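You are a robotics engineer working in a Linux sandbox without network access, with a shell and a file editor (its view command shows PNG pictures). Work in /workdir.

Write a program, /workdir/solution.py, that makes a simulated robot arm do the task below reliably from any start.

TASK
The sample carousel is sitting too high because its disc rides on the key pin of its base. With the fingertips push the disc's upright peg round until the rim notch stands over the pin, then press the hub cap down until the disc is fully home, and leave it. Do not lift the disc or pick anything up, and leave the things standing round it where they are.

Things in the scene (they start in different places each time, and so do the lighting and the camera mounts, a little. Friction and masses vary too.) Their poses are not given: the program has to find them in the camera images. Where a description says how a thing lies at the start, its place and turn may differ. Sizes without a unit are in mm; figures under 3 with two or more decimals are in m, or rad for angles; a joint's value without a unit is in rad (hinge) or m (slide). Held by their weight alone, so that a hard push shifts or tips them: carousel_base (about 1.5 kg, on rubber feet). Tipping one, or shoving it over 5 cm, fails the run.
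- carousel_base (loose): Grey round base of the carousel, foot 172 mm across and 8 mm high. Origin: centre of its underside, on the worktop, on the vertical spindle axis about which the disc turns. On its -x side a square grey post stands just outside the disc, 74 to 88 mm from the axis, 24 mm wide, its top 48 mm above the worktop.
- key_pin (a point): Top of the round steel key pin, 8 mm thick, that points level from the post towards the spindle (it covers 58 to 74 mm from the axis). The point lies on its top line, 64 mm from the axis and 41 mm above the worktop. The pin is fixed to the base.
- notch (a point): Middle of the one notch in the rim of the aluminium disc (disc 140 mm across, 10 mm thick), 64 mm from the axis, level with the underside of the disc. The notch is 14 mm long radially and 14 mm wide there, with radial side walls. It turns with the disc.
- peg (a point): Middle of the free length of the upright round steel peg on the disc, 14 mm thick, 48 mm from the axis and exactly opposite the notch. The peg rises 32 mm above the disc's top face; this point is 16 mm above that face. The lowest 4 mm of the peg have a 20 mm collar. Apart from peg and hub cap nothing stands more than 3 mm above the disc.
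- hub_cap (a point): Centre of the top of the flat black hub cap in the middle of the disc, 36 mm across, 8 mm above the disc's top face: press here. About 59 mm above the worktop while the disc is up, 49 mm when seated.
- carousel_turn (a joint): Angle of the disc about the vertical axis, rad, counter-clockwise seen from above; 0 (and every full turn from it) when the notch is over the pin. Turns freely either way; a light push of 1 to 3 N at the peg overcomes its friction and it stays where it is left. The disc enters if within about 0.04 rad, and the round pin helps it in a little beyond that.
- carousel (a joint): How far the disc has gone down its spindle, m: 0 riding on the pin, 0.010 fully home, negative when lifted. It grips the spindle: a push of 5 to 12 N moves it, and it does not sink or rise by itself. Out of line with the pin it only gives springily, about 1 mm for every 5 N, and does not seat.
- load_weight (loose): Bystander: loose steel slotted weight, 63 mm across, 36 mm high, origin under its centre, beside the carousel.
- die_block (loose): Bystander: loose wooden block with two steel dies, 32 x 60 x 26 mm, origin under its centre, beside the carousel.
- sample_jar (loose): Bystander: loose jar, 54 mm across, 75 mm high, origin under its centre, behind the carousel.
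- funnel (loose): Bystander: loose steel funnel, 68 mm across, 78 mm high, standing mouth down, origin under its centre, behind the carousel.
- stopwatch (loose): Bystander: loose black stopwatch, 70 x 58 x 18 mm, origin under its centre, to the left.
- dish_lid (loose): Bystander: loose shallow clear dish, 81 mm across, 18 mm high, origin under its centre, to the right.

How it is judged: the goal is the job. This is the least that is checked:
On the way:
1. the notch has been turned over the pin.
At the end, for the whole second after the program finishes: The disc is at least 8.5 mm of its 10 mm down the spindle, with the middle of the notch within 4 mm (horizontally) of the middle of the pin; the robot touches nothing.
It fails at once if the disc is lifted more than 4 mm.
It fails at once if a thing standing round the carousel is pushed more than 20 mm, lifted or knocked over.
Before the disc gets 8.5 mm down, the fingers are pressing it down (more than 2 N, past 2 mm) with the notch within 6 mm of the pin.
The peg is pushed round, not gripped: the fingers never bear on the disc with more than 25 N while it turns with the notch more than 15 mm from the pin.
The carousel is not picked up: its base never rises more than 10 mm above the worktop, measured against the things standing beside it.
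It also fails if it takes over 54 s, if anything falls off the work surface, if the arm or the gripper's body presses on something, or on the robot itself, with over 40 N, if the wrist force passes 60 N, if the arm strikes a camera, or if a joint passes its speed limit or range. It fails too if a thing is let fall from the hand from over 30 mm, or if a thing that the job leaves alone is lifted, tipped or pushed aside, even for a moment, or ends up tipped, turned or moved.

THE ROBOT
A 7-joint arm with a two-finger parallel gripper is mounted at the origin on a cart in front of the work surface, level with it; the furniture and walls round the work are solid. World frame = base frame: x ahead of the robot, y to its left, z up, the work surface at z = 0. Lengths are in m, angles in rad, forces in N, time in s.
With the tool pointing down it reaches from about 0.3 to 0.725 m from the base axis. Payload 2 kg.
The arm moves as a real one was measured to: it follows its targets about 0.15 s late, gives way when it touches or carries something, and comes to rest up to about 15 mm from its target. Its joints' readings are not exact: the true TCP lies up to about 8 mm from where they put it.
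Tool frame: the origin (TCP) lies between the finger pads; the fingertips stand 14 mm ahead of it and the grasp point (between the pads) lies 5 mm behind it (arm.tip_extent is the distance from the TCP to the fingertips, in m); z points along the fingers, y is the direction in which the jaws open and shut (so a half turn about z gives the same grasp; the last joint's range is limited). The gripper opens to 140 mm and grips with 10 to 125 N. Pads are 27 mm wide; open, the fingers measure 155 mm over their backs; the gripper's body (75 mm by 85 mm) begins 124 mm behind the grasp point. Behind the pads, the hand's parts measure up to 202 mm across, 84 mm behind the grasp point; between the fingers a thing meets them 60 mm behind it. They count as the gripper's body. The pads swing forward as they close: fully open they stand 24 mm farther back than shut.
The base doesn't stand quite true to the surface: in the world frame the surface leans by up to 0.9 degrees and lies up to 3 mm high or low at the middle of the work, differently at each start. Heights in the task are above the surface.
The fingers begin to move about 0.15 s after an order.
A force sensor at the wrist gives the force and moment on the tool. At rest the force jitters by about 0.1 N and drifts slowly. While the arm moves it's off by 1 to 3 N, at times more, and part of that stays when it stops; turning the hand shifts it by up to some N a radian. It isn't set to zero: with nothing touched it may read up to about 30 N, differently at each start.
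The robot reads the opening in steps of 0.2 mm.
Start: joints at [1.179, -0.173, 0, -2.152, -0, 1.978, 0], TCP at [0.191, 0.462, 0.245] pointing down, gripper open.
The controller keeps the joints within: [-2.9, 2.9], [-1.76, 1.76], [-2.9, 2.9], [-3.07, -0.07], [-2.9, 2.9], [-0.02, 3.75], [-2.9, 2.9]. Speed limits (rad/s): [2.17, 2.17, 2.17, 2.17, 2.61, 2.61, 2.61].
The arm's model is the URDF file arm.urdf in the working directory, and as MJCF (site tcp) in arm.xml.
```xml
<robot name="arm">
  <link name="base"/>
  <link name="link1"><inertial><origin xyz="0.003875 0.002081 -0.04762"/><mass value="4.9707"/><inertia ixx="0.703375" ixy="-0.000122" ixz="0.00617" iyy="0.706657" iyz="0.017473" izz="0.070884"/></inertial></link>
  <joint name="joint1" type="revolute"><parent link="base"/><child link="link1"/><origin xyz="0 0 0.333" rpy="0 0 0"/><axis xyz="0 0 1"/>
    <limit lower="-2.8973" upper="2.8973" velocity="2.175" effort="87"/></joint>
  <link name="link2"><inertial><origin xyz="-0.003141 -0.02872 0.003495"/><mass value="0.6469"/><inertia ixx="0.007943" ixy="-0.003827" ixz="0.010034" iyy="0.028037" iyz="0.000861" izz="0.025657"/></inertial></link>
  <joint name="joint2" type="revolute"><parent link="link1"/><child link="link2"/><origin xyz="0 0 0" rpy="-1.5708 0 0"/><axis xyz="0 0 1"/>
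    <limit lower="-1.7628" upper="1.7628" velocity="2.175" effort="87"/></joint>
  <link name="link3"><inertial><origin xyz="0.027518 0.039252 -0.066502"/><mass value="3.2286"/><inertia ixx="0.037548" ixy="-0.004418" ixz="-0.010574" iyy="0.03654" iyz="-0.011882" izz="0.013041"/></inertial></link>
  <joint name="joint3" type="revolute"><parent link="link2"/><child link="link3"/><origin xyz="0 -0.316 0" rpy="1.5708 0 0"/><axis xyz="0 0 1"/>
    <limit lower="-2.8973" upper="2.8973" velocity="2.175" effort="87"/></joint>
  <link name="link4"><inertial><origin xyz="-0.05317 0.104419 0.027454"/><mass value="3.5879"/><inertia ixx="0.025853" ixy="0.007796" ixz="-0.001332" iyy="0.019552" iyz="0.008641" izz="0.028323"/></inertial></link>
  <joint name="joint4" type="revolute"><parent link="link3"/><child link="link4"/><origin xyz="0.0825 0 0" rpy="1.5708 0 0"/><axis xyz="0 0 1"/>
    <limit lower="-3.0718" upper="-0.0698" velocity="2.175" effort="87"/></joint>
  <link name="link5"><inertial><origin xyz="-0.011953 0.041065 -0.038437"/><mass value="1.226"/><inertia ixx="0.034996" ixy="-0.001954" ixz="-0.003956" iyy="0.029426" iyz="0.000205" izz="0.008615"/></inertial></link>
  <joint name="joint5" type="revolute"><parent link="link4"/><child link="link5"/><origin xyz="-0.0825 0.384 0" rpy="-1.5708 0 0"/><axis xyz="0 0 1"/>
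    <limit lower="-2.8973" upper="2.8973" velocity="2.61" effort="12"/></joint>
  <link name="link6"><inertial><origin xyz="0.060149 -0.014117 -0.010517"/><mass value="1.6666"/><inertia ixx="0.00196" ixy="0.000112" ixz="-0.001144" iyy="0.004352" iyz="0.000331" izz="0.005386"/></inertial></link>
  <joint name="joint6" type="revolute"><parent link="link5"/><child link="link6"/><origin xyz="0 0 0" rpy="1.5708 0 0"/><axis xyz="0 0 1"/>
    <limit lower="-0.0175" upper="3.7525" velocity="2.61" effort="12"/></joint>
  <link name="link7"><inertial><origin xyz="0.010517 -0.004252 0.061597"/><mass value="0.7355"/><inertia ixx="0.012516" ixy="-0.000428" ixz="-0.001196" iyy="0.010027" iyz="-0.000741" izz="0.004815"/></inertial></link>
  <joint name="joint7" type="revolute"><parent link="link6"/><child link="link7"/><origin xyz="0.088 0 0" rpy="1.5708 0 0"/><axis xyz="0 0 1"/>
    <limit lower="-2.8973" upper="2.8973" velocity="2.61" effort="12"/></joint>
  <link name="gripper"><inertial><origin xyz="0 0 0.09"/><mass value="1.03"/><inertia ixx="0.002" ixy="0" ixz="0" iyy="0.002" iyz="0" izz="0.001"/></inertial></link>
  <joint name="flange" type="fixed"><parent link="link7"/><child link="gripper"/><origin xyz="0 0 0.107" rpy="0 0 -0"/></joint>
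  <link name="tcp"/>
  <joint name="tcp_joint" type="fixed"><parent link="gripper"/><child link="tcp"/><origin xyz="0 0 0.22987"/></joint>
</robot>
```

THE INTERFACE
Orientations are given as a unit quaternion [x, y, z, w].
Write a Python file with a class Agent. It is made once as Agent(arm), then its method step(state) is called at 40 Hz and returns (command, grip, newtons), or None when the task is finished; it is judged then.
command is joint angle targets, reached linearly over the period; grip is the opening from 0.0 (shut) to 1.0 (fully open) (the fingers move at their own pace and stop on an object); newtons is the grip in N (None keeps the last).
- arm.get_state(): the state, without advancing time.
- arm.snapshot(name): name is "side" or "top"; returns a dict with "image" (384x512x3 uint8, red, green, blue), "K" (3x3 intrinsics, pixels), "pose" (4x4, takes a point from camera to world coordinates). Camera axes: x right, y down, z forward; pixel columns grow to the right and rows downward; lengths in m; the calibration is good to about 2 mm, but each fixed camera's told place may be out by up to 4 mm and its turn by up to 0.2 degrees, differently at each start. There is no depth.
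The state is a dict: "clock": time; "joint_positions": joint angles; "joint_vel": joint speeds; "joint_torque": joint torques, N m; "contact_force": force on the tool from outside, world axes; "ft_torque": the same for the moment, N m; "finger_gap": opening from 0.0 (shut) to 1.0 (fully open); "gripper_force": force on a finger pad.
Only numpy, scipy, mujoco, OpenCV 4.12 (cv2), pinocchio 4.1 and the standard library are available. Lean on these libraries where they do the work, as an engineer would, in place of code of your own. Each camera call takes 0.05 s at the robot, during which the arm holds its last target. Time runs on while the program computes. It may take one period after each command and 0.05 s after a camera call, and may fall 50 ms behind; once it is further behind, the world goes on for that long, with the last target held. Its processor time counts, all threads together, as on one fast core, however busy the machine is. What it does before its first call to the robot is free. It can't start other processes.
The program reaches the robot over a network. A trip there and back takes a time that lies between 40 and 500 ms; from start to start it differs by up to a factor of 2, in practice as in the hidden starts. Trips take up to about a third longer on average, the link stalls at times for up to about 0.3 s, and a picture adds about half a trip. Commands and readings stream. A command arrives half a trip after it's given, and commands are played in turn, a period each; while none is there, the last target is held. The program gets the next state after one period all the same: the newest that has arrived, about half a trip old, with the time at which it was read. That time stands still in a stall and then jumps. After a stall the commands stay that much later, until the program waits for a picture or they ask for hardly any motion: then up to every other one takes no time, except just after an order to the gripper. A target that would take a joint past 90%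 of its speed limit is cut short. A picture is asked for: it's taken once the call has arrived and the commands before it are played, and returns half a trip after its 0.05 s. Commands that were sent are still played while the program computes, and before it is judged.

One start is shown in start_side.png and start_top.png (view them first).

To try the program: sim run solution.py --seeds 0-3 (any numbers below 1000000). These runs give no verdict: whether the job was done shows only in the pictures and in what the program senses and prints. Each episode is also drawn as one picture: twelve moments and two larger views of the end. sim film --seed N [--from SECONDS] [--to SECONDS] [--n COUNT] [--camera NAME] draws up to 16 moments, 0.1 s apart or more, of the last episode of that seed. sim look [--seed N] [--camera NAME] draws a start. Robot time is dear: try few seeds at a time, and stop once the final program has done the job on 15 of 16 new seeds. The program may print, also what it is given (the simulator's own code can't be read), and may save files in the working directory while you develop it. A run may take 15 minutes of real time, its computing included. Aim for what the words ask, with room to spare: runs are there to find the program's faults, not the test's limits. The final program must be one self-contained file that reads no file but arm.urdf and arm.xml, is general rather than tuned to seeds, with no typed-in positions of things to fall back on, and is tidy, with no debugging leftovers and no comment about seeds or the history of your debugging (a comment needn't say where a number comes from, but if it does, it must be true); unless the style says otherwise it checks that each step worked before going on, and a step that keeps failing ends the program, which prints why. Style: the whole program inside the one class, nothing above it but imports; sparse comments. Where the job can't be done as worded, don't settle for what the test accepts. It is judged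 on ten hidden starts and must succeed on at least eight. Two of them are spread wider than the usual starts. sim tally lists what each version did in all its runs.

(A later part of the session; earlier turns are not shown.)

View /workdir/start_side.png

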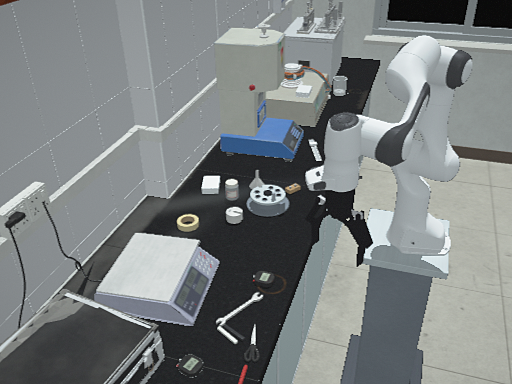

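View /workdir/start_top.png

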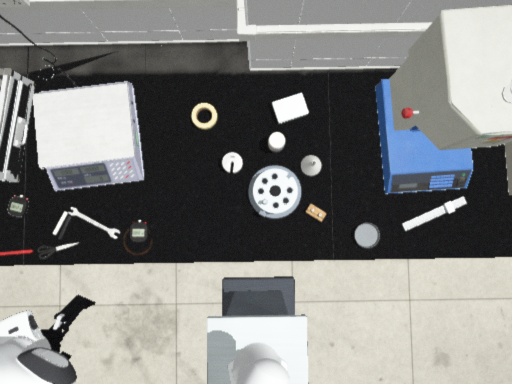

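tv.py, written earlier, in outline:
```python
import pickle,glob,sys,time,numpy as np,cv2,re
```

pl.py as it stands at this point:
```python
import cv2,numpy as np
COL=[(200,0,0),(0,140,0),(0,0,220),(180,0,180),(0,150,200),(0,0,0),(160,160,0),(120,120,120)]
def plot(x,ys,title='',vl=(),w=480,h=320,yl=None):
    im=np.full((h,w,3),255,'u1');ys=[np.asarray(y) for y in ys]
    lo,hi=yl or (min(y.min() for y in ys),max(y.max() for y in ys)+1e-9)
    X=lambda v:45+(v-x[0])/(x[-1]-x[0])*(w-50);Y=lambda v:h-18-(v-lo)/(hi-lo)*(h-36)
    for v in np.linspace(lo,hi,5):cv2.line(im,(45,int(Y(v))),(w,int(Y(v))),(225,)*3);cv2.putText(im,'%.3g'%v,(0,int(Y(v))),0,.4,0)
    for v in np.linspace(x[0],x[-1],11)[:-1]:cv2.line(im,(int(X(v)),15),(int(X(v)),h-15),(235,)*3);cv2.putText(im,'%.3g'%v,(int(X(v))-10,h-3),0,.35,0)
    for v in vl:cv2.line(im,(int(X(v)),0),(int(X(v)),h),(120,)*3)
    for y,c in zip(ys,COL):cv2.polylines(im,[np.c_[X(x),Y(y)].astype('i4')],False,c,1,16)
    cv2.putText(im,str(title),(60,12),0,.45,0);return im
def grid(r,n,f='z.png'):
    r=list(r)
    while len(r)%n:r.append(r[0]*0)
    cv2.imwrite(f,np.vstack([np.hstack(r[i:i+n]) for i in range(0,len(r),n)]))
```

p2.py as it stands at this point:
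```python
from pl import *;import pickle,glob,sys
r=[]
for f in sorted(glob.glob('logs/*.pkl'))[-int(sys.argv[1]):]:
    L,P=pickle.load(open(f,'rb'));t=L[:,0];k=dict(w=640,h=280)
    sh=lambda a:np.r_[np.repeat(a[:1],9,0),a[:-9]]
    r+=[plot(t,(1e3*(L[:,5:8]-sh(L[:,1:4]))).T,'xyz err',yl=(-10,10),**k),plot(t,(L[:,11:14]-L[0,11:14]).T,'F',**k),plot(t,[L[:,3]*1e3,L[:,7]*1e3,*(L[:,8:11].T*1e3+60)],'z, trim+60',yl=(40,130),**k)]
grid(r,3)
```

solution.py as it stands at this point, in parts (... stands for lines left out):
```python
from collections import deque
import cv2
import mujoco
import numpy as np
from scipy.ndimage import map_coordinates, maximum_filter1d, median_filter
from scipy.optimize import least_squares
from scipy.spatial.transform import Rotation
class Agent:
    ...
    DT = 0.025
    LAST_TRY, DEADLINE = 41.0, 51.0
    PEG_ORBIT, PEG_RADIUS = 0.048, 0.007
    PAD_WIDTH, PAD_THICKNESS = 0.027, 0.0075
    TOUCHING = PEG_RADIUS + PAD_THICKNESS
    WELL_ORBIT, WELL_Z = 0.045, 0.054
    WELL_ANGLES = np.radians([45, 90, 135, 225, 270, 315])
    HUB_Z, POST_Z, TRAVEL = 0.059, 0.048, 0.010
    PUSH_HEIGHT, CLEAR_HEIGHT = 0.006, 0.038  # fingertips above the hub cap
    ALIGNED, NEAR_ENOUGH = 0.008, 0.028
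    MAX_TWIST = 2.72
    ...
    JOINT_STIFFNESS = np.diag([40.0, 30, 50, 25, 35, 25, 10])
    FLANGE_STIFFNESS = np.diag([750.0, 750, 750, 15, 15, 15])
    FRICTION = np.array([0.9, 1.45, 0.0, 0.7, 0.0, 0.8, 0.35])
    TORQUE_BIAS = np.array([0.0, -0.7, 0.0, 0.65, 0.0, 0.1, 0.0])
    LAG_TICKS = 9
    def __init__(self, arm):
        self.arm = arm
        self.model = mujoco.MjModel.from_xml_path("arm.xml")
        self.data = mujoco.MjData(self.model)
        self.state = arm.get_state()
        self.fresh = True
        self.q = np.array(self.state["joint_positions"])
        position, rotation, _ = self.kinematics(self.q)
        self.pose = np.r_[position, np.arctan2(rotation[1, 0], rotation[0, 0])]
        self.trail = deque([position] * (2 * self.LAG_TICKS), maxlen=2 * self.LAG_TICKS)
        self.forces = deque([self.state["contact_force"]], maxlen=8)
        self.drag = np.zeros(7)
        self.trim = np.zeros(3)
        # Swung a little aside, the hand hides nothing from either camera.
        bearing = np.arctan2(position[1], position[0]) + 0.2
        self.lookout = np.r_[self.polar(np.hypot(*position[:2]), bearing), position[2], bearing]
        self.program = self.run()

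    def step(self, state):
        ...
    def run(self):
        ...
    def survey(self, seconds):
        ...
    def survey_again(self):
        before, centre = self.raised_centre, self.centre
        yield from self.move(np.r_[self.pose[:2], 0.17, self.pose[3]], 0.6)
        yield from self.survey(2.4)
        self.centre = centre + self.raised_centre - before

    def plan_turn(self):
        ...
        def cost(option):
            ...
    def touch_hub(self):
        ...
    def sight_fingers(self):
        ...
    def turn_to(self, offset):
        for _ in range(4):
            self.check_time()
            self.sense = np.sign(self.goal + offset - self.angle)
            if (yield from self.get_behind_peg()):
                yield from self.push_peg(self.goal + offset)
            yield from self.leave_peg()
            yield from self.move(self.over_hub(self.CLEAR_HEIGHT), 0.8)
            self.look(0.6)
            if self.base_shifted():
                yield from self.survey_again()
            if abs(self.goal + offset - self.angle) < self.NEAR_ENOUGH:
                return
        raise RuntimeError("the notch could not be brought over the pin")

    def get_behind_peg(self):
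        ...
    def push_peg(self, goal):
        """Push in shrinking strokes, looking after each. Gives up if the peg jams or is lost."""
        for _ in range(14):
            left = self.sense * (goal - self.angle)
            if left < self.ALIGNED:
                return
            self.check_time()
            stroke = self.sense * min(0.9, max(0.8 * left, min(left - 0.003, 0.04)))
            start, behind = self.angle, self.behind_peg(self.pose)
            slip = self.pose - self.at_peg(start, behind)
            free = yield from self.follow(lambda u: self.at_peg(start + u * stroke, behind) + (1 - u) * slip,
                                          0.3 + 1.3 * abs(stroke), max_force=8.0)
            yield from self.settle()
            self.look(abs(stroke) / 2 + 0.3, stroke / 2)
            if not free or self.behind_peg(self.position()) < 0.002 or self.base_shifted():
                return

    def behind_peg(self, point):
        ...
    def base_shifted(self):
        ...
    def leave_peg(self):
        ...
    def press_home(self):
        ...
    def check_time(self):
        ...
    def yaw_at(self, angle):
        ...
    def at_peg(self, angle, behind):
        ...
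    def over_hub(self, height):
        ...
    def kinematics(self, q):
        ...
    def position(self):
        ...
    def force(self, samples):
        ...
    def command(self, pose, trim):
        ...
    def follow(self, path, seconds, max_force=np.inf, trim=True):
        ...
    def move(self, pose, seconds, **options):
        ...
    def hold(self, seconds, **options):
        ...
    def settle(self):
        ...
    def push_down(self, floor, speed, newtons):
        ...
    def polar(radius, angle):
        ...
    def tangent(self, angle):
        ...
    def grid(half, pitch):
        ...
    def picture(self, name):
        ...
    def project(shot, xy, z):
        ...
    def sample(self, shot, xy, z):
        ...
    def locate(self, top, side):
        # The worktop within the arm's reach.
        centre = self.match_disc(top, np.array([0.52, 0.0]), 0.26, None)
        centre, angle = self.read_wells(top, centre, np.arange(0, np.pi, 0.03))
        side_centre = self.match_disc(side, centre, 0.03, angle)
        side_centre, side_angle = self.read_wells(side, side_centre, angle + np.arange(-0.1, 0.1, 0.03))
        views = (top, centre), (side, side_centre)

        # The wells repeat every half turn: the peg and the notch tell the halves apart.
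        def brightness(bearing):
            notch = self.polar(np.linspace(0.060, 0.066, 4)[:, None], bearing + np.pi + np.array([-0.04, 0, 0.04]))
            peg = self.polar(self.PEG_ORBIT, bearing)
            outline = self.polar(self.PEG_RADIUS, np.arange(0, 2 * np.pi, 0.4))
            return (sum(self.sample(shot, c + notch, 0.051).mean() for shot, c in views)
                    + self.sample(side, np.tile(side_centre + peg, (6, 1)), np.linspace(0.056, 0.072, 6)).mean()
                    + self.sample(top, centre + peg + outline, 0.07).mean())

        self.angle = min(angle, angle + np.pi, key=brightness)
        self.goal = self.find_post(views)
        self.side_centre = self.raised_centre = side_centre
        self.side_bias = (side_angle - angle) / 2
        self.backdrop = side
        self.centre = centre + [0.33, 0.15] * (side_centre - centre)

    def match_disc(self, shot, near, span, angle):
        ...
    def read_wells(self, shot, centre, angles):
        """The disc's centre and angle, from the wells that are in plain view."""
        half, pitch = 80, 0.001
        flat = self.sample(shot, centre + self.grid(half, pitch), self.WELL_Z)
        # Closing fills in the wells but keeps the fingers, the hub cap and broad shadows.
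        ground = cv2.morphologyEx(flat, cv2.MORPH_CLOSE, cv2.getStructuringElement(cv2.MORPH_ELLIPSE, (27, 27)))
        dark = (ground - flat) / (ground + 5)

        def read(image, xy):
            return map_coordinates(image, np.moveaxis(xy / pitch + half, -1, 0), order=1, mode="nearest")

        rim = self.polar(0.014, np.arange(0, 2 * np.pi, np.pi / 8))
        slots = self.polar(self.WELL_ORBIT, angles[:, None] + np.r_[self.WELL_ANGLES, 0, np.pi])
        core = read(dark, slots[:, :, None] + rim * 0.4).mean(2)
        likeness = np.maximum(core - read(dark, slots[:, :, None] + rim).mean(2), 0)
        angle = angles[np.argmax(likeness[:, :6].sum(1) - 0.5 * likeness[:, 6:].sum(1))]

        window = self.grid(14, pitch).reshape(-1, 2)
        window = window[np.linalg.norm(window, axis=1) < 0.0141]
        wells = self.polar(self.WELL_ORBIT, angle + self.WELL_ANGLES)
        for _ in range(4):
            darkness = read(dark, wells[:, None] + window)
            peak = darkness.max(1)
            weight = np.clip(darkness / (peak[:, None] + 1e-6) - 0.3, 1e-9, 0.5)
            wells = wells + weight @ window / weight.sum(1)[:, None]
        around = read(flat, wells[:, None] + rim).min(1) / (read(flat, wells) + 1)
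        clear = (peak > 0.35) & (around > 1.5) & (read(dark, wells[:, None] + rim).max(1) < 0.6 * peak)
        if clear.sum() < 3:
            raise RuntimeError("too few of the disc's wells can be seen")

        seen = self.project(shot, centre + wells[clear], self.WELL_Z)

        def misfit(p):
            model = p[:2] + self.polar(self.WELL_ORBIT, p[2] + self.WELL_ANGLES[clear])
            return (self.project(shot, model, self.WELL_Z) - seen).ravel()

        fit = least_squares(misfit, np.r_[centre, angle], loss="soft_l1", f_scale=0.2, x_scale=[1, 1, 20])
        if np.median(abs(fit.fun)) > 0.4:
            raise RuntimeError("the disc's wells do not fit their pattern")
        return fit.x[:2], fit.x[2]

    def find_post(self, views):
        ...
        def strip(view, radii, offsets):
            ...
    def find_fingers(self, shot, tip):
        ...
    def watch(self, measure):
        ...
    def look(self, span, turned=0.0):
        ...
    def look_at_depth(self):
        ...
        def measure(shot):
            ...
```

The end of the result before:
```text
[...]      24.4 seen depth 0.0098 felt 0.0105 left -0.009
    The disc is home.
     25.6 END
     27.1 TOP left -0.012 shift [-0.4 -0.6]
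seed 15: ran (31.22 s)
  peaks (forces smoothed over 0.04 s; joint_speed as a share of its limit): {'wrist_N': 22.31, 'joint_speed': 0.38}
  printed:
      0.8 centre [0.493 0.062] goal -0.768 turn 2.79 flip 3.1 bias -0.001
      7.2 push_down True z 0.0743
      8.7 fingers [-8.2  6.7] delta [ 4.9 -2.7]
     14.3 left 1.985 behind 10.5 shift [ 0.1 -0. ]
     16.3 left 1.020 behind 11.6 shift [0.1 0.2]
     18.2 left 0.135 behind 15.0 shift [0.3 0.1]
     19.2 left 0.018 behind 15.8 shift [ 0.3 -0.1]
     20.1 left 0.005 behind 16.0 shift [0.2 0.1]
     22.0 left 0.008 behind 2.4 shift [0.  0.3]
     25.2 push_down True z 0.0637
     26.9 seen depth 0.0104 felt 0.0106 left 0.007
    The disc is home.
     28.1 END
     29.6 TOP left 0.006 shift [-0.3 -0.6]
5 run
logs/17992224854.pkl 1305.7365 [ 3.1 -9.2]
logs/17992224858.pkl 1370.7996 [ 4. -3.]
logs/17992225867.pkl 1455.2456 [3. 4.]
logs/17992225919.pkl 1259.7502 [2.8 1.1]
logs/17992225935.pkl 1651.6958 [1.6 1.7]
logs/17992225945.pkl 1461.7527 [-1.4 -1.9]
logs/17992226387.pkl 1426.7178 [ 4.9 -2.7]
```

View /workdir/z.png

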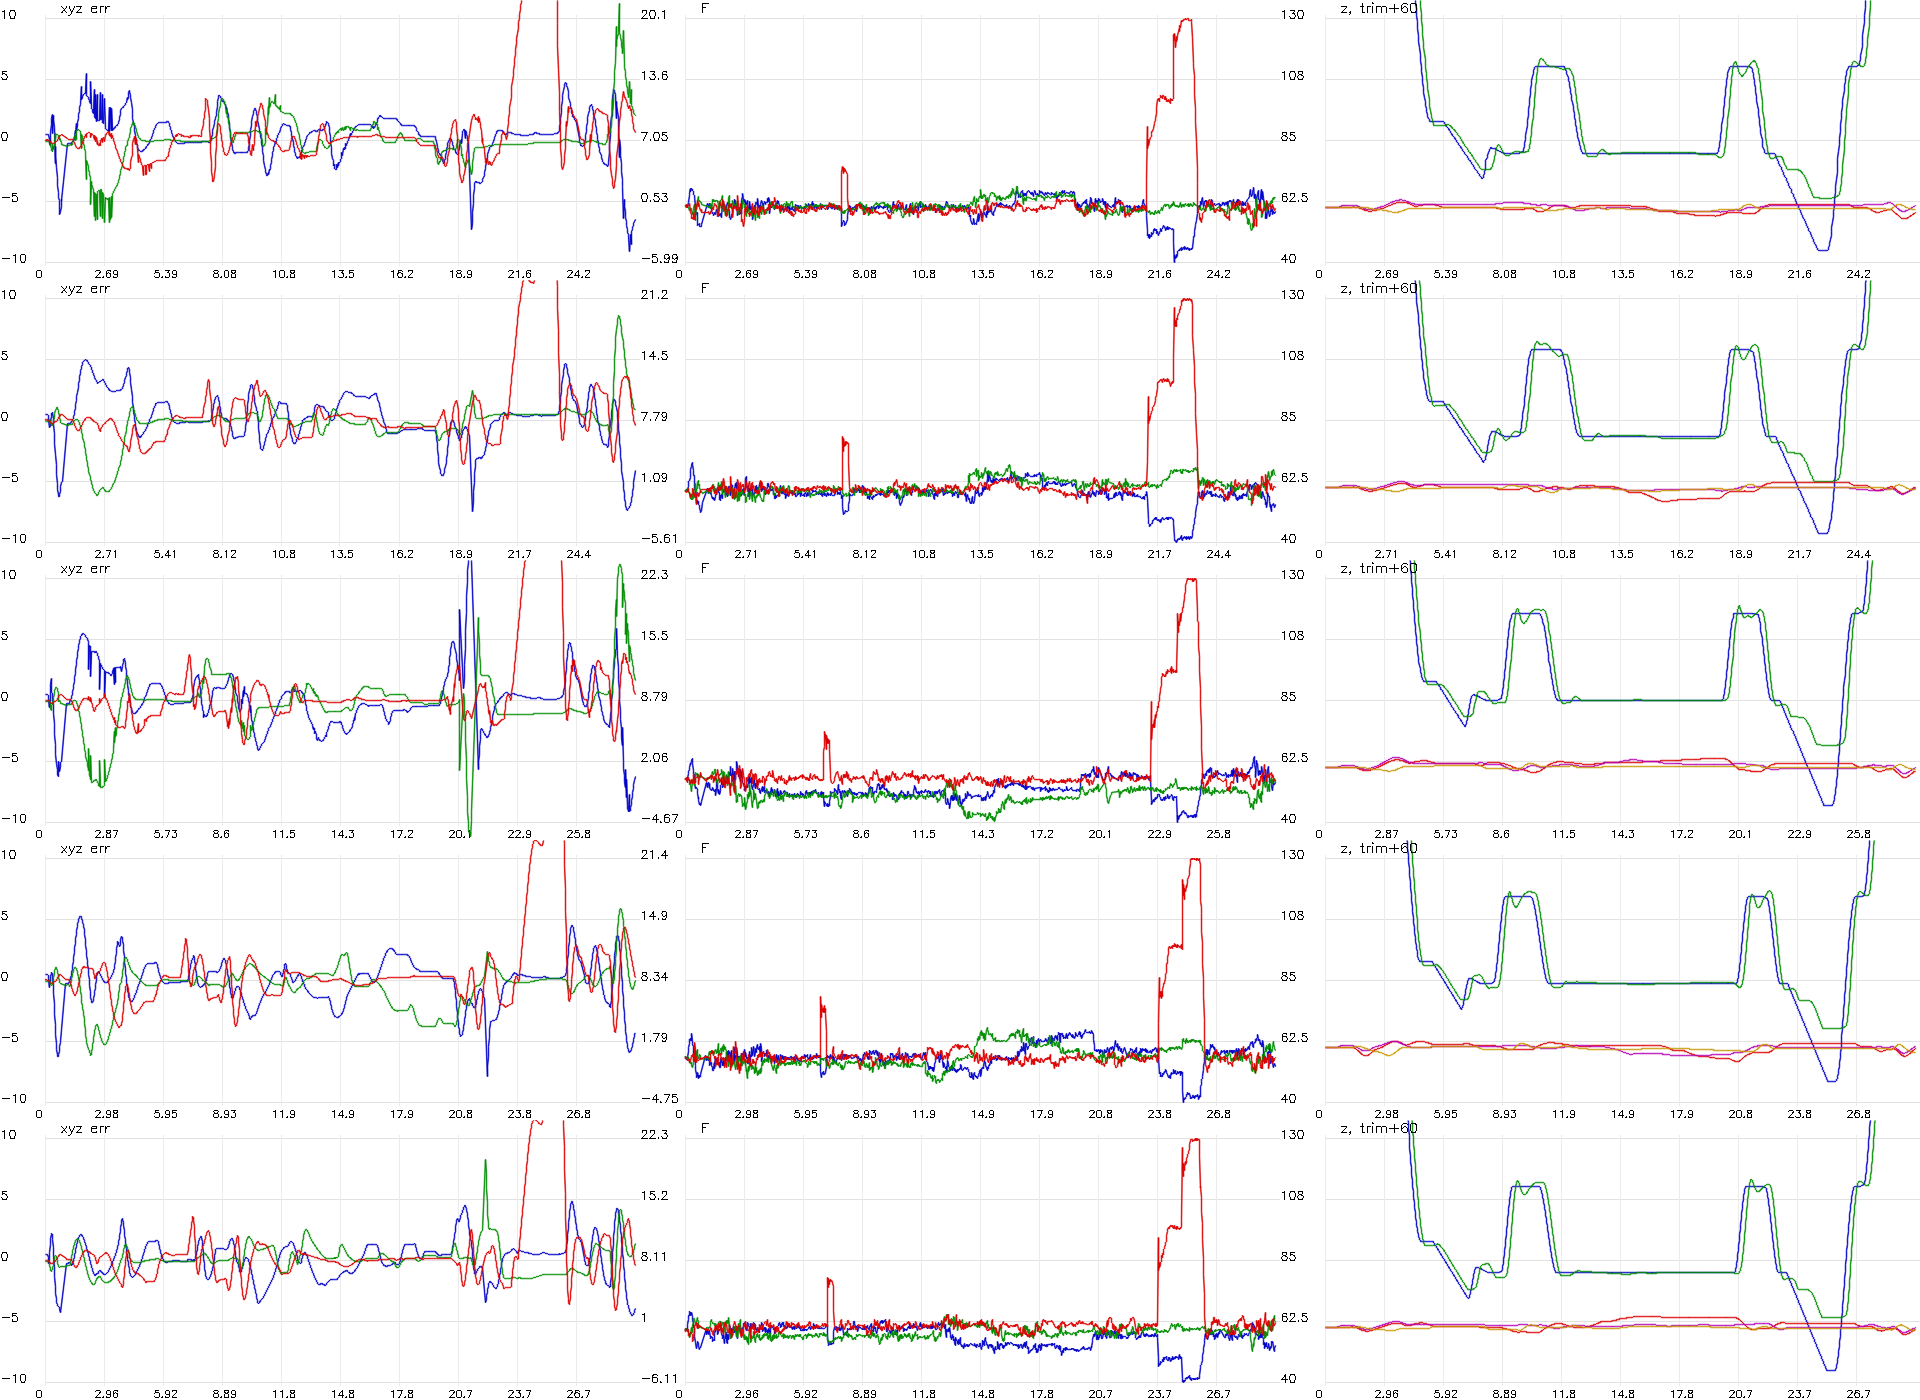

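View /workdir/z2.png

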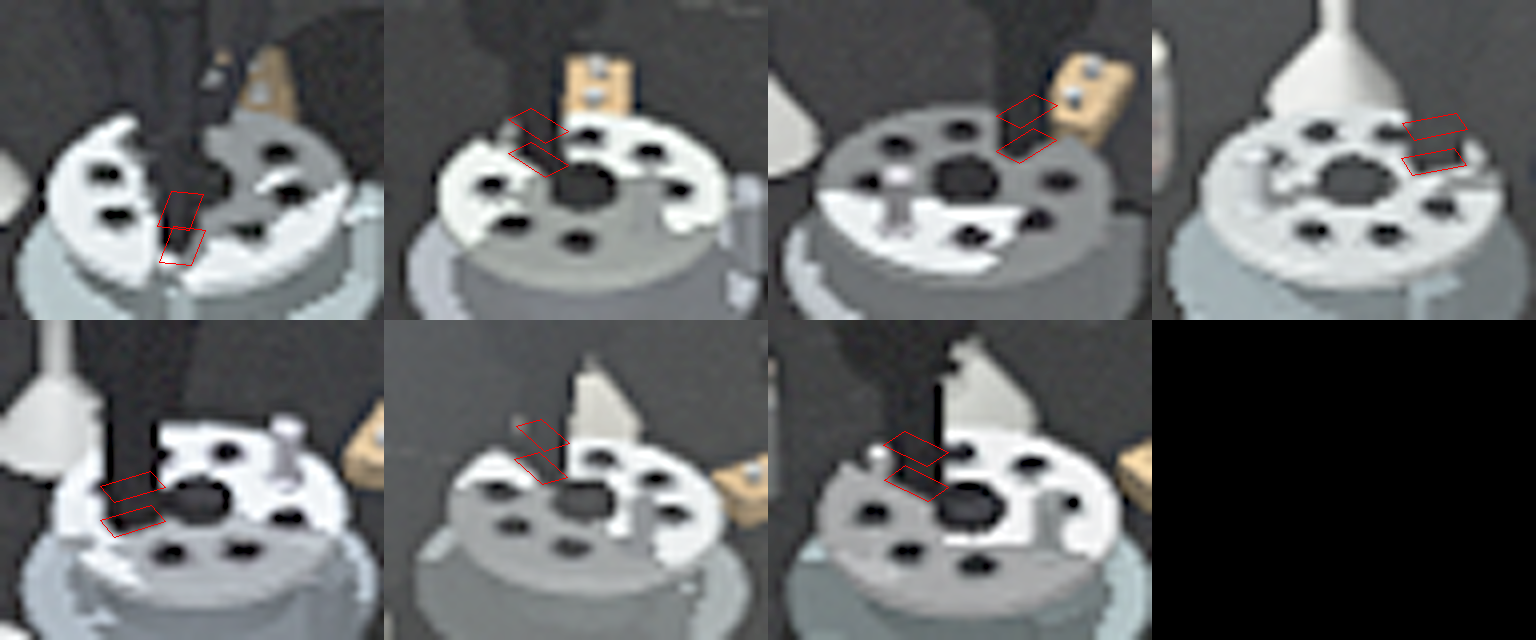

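```bash
cd /workdir; python3 - <<'E'
s=open('solution.py').read()
def rep(a,b):
    global s
    assert s.count(a)==1,a
    s=s.replace(a,b)
def between(a,b,new):
    global s
    i=s.index(a);j=s.index(b,i) if b else len(s);s=s[:i]+new+s[j:]
between("    def look(",None,'''    def look(self, span):
        angles = self.angle + np.arange(-span, span, 0.03)
        self.side_centre, angle = self.watch(lambda shot: self.read_wells(shot, self.side_centre, angles))
        self.angle = angle - self.side_bias

    def look_at_depth(self):
        """How far the disc has sunk in all: seen from the side, it then seems to lie nearer the camera."""
        self.side_centre = self.watch(lambda shot: self.match_disc(shot, self.side_centre, 0.02, self.angle))
        self.look(0.15)
        sight = self.backdrop["pose"][:3, 3] - np.r_[self.side_centre, self.WELL_Z]
        self.sunk += (self.side_centre - self.anchor) @ sight[:2] * sight[2] / (sight[:2] @ sight[:2])
        self.anchor = self.side_centre
        return self.sunk
''')
s=s.replace("raised_centre","anchor")
rep("        self.trim = np.zeros(3)\n","        self.trim = np.zeros(3)\n        self.sunk = 0.0\n")
rep("""            self.look(abs(stroke) / 2 + 0.3, stroke / 2)
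""","""            self.angle = start + stroke / 2
            try:
                self.look(abs(stroke) / 2 + 0.3)
            except RuntimeError:
                return
""")
rep("Gives up if the peg jams or is lost.","Gives up if the peg jams, slips off or is hidden.")
rep("self.look(0.6)","self.look(0.7)")
rep("np.array([0.52, 0.0]), 0.26","np.array([0.52, 0.0]), 0.3")
open('solution.py','w').write(s)
E
sed -i 's/raised_centre/anchor/' tail.py
cat > p6.py <<'E'
import tv,collections;from tv import *
exec(tv.src.replace("        window = self.grid(14","        sc=likeness[:, :6].sum(1) - 0.5 * likeness[:, 6:].sum(1);self.mg=(sc.max(),sc[abs(angles-angle)>.35].max(initial=0))\n        window = self.grid(14").replace("        if np.median(abs(fit","        self.md=np.median(abs(fit.fun))\n        if np.median(abs(fit"),tv.__dict__)
for f in sorted(glob.glob('logs/*.pkl'))[-int(sys.argv[1]):]:
    L,P=pickle.load(open(f,'rb'));a=tv.new();a.locate(G(P[0][3]),G(P[1][3]));o=[]
    for k in range(2,len(P)-3):
        if P[k][0]!='side':continue
        try:a.read_wells(G(P[k][3]),a.side_centre,P[k+1][2]+np.arange(-1.2,1.2,.03));o.append('%d/%.2f/%.2f'%(a.nc[-1],a.mg[1]/a.mg[0],a.md))
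        except RuntimeError as e:o.append('X')
    print(*o)
E
python3 p6.py 7
for s in $(seq 200 259); do for c in top side; do f=$(sim look --seed $s --camera $c | cut -d' ' -f2); mv $f looks/${c}_$s.png; done; done
cat > p7.py <<'E'
from tv import *;from pl import grid
from scipy.spatial.transform import Rotation as Ro
ref=pickle.load(open('data/s9.pkl','rb'));sift=cv2.SIFT_create()
def shot(n,s):
    r=ref[n][0];im=cv2.imread(f'looks/{n}_{s}.png')[...,::-1].copy()
    (k1,d1),(k2,d2)=[sift.detectAndCompute(cv2.cvtColor(x,7),None) for x in(r['image'],im)]
    m=[a for a,b in cv2.BFMatcher().knnMatch(d1,d2,2) if a.distance<.75*b.distance]
    p=np.array([k1[a.queryIdx].pt for a in m]);q=np.array([k2[a.trainIdx].pt for a in m]);ok=cv2.findHomography(p,q,cv2.RANSAC,3)[1].ravel()>0
    b=lambda u:(lambda v:v/np.linalg.norm(v,axis=1)[:,None])(np.c_[u,np.ones(len(u))]@np.linalg.inv(r['K']).T)
    T=r['pose'].copy();T[:3,:3]=T[:3,:3]@Ro.align_vectors(b(p[ok]),b(q[ok]))[0].as_matrix()
    return G(dict(image=im,K=r['K'],pose=T))
ims=[]
for s in [*range(16,24),*range(200,260)]:
    a=new();t,sd=shot('top',s),shot('side',s)
    try:a.locate(t,sd);a.plan_turn()
    except RuntimeError as e:print(s,'FAIL',e,a.nc);continue
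    print(s,a.centre,'goal %.2f turn %.2f'%(a.goal,a.goal-a.angle),np.array(a.dbg[:2]).round(),'%.3f'%(a.dbg[3]-a.dbg[2]-2*a.side_bias),np.array(a.dbg[4:]).round(),a.nc)
    c=a.read_wells(t,a.match_disc(t,a.centre,.03,None),np.arange(0,3.14,.03))[0];u=a.project(t,c,.05).astype(int)
    im=cv2.resize(t['image'][u[1]-32:u[1]+34,u[0]-32:u[0]+32,::-1],None,fx=3,fy=3,interpolation=2)
    for p,col in((c-a.polar(.081,a.goal),(0,0,255)),(c+a.polar(.048,a.angle),(255,0,0))):cv2.circle(im,tuple(((a.project(t,p,.05)-u+32.5)*3).astype(int)),2,col,-1)
    cv2.putText(im,str(s),(0,12),0,.4,(0,255,255));ims.append(im)
grid(ims,10)
E
python3 p7.py
```

View /workdir/z.png

```text
5/0.92/0.03 6/0.54/0.08 5/0.57/0.10 6/0.60/0.10 5/0.57/0.09 5/0.56/0.06 6/0.52/0.06
6/0.59/0.12 4/0.61/0.06 4/0.81/0.04 5/0.77/0.04 5/0.75/0.06 5/0.72/0.05 5/0.74/0.05 5/0.61/0.08
6/0.71/0.09 6/0.60/0.08 6/0.60/0.05 6/0.59/0.03 6/0.60/0.07 6/0.52/0.06
5/0.69/0.07 6/0.61/0.05 6/0.58/0.06 6/0.55/0.04 6/0.57/0.05 5/0.54/0.04
4/0.77/0.04 6/0.49/0.04 5/0.54/0.02 5/0.56/0.04 5/0.55/0.05 5/0.55/0.05 5/0.62/0.04
6/0.56/0.09 6/0.60/0.05 4/0.73/0.04 6/0.60/0.04 6/0.60/0.07 6/0.58/0.05 6/0.62/0.05
4/0.61/0.06 5/0.63/0.06 6/0.59/0.09 6/0.54/0.08 6/0.55/0.06 6/0.53/0.08 5/0.62/0.07
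16 [ 0.591 -0.137] goal 0.01 turn 2.55 [43. 26.] 0.004 [1350.  900.] [0.87, 6, 0.78, 6, 334]
17 [ 0.513 -0.006] goal 0.38 turn 2.36 [45. 25.] 0.002 [1350.  399.] [0.86, 6, 0.75, 6, 285]
18 [ 0.495 -0.08 ] goal -0.15 turn 2.53 [46. 26.] -0.011 [1350.  900.] [0.88, 6, 0.75, 6, 299]
19 [ 0.53  -0.189] goal -0.10 turn 2.28 [43. 22.] 0.010 [1350.  900.] [0.86, 6, 0.75, 6, 320]
20 [0.581 0.064] goal -0.11 turn -2.67 [41. 26.] 0.008 [666. 900.] [0.84, 6, 0.75, 6, -239]
21 [ 0.544 -0.024] goal -0.79 turn 2.51 [41. 31.] 0.012 [1016.  822.] [0.88, 6, 0.78, 5, -356]
22 [ 0.589 -0.078] goal -0.19 turn -2.93 [45. 28.] 0.012 [1350.  900.] [0.88, 6, 0.76, 6, -200]
23 FAIL the disc was not found [0.84, 6, 0.3]
200 [ 0.469 -0.181] goal 0.64 turn 2.24 [37. 23.] -0.027 [1350.    0.] [0.82, 6, 0.54, 4, 261]
201 [0.52  0.029] goal 0.12 turn 2.24 [47. 22.] 0.004 [1350.  900.] [0.9, 6, 0.8, 6, 257]
202 [0.503 0.032] goal -0.45 turn -3.30 [39. 30.] -0.003 [1350.    0.] [0.88, 6, 0.69, 5, -378]
203 [0.588 0.11 ] goal 0.19 turn -2.62 [38. 26.] -0.014 [585. 805.] [0.86, 6, 0.79, 5, -376]
204 [ 0.554 -0.003] goal 0.10 turn 2.52 [41. 22.] 0.013 [421. 900.] [0.87, 6, 0.78, 6, 301]
205 FAIL the disc was not found [0.85, 6, 0.12]
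206 [ 0.504 -0.079] goal -0.12 turn 1.24 [39. 16.] -0.007 [526. 368.] [0.86, 6, 0.81, 6, 281]
207 [0.617 0.041] goal 0.48 turn 1.63 [35. 25.] -0.002 [379. 900.] [0.84, 6, 0.79, 6, 347]
208 [ 0.509 -0.017] goal 0.13 turn 1.06 [46. 25.] -0.000 [1350.  641.] [0.9, 6, 0.79, 6, 231]
209 [ 0.566 -0.029] goal -0.41 turn -1.38 [31. 26.] -0.019 [444.  44.] [0.86, 6, 0.7, 5, -348]
210 [0.502 0.018] goal -0.28 turn -0.77 [47. 27.] 0.003 [1350.  900.] [0.88, 6, 0.75, 6, -274]
211 [0.532 0.055] goal 0.26 turn -2.27 [38. 23.] 0.017 [624. 265.] [0.88, 6, 0.77, 6, -240]
212 [ 0.544 -0.023] goal 0.08 turn -1.53 [43. 33.] -0.002 [579. 900.] [0.87, 6, 0.79, 6, -144]
213 [0.565 0.078] goal -0.01 turn -2.63 [45. 27.] -0.009 [1350.  860.] [0.88, 6, 0.79, 6, -254]
214 [0.522 0.116] goal 0.45 turn -2.62 [42. 26.] 0.008 [1026.  900.] [0.88, 6, 0.82, 5, -401]
215 [ 0.556 -0.07 ] goal 0.54 turn 3.03 [44. 26.] 0.004 [938. 734.] [0.87, 6, 0.76, 6, 294]
216 [0.489 0.099] goal 0.58 turn 2.31 [41. 22.] -0.006 [1168.  900.] [0.88, 6, 0.78, 6, 371]
217 [0.577 0.08 ] goal 0.36 turn -2.38 [37. 20.] -0.001 [374. 770.] [0.89, 6, 0.77, 6, -390]
218 [0.527 0.001] goal 0.07 turn -1.47 [45. 23.] -0.014 [1350.  494.] [0.88, 6, 0.77, 6, -260]
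219 [0.468 0.149] goal 0.74 turn -2.65 [40. 22.] 0.004 [452. 900.] [0.84, 6, 0.78, 6, 318]
220 [ 0.505 -0.042] goal 0.54 turn -2.31 [40. 22.] 0.001 [634. 900.] [0.87, 6, 0.75, 5, -335]
221 [ 0.611 -0.031] goal -0.18 turn -2.25 [34. 20.] 0.017 [728. 533.] [0.87, 6, 0.69, 6, -204]
222 [0.531 0.069] goal 0.17 turn 1.92 [40. 19.] -0.006 [309. 900.] [0.88, 6, 0.8, 6, 291]
223 [0.481 0.099] goal -0.17 turn 2.18 [45. 25.] -0.005 [1350.  537.] [0.87, 6, 0.8, 6, 379]
224 [ 0.56  -0.013] goal -0.23 turn -0.71 [39. 22.] 0.001 [661. 900.] [0.87, 6, 0.76, 5, -424]
225 [ 0.509 -0.019] goal 0.19 turn 1.34 [46. 25.] -0.014 [1104.  900.] [0.88, 6, 0.79, 6, 163]
226 [0.542 0.03 ] goal 0.53 turn 2.61 [42. 25.] 0.008 [747. 900.] [0.89, 6, 0.78, 6, 324]
227 [ 0.552 -0.184] goal 0.07 turn -0.94 [43. 16.] -0.004 [1350.  331.] [0.86, 6, 0.76, 6, -330]
228 [ 0.549 -0.005] goal -1.01 turn -2.04 [43. 20.] -0.004 [1021.  900.] [0.84, 6, 0.77, 5, -383]
229 [ 0.551 -0.019] goal 0.06 turn 2.01 [40. 25.] 0.025 [305. 728.] [0.87, 6, 0.8, 6, 365]
230 [ 0.547 -0.013] goal -0.19 turn -0.94 [47. 30.] 0.021 [1350.  900.] [0.87, 6, 0.75, 5, -274]
231 [ 0.516 -0.02 ] goal 0.08 turn 2.89 [45. 29.] 0.017 [1350.  490.] [0.87, 6, 0.78, 6, 385]
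232 [0.499 0.069] goal 0.46 turn 3.21 [47. 24.] -0.007 [1350.  900.] [0.89, 6, 0.77, 6, 249]
233 [ 0.568 -0.023] goal -0.15 turn -1.41 [46. 26.] -0.003 [1350.  900.] [0.86, 6, 0.77, 6, -98]
234 [ 0.491 -0.003] goal -0.37 turn -3.14 [43. 27.] 0.022 [1350.  248.] [0.86, 6, 0.65, 5, -372]
235 [ 0.503 -0.034] goal -0.05 turn 1.22 [45. 21.] 0.006 [1350.  639.] [0.87, 6, 0.8, 6, 107]
236 [ 0.579 -0.032] goal -0.43 turn 2.37 [32. 30.] -0.033 [1091.   16.] [0.89, 6, 0.74, 5, 366]
237 [ 0.488 -0.053] goal 0.15 turn -1.72 [46. 21.] -0.007 [1350.  900.] [0.86, 6, 0.75, 6, -296]
238 [0.496 0.036] goal -0.06 turn 2.86 [47. 20.] -0.010 [1350.  900.] [0.85, 6, 0.76, 6, 263]
239 [ 0.551 -0.087] goal -0.26 turn 1.25 [42. 29.] 0.015 [1261.  900.] [0.89, 6, 0.76, 6, 294]
240 [0.505 0.203] goal -0.10 turn -2.41 [47. 19.] -0.000 [1350.  900.] [0.86, 6, 0.8, 6, -337]
241 [ 0.477 -0.139] goal -0.30 turn -1.80 [33. 18.] 0.010 [1350.    0.] [0.85, 6, 0.59, 6, -259]
242 [0.494 0.131] goal 0.07 turn 2.15 [47. 25.] 0.014 [1350.  900.] [0.89, 6, 0.81, 6, 380]
243 [0.564 0.064] goal 0.56 turn -2.11 [40. 23.] 0.012 [968. 900.] [0.89, 6, 0.73, 5, -343]
244 [ 0.56  -0.137] goal -0.62 turn -1.36 [28. 22.] -0.014 [396. 517.] [0.86, 6, 0.71, 5, -393]
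245 [0.571 0.05 ] goal -0.32 turn 0.82 [42. 25.] -0.016 [1350.   80.] [0.87, 6, 0.76, 6, 189]
246 [ 0.527 -0.129] goal -0.75 turn 2.72 [39. 26.] 0.007 [750. 900.] [0.83, 6, 0.76, 5, -314]
247 [ 0.489 -0.18 ] goal -0.91 turn 1.49 [43. 26.] -0.007 [1350.  900.] [0.86, 6, 0.73, 6, 337]
248 [0.512 0.133] goal 0.48 turn -1.76 [43. 21.] -0.004 [769. 900.] [0.88, 6, 0.75, 6, -257]
249 [0.493 0.115] goal -0.59 turn 1.37 [45. 23.] -0.016 [1350.  594.] [0.86, 6, 0.75, 6, 305]
250 [ 0.572 -0.047] goal -0.02 turn -0.82 [43. 25.] 0.016 [1013.  747.] [0.88, 6, 0.79, 5, -365]
251 [ 0.519 -0.116] goal -0.06 turn -2.63 [47. 24.] 0.002 [1350.  900.] [0.87, 6, 0.71, 6, -313]
252 [ 0.528 -0.077] goal -0.42 turn -2.88 [37. 32.] -0.023 [1350.   27.] [0.88, 6, 0.71, 5, -245]
253 [0.594 0.042] goal 0.35 turn -0.75 [39. 23.] -0.014 [730. 864.] [0.86, 6, 0.78, 6, -379]
254 [ 0.514 -0.037] goal -0.20 turn 2.77 [47. 25.] 0.015 [1350.  900.] [0.87, 6, 0.78, 5, 298]
255 [0.498 0.003] goal -0.17 turn 2.67 [47. 26.] -0.011 [1350.  900.] [0.89, 6, 0.78, 5, 350]
256 [ 0.519 -0.175] goal -0.12 turn -0.80 [44. 20.] 0.012 [1350.  900.] [0.85, 6, 0.75, 5, -293]
257 [ 0.543 -0.1  ] goal 0.62 turn 2.31 [42. 22.] 0.020 [1350.  727.] [0.84, 6, 0.73, 6, 296]
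258 [ 0.504 -0.083] goal 0.28 turn 2.21 [39. 29.] -0.004 [1350.   80.] [0.86, 6, 0.65, 6, 100]
259 [ 0.482 -0.193] goal 0.15 turn 2.92 [29. 23.] -0.036 [1350.    0.] [0.85, 6, 0.67, 6, 403]
```

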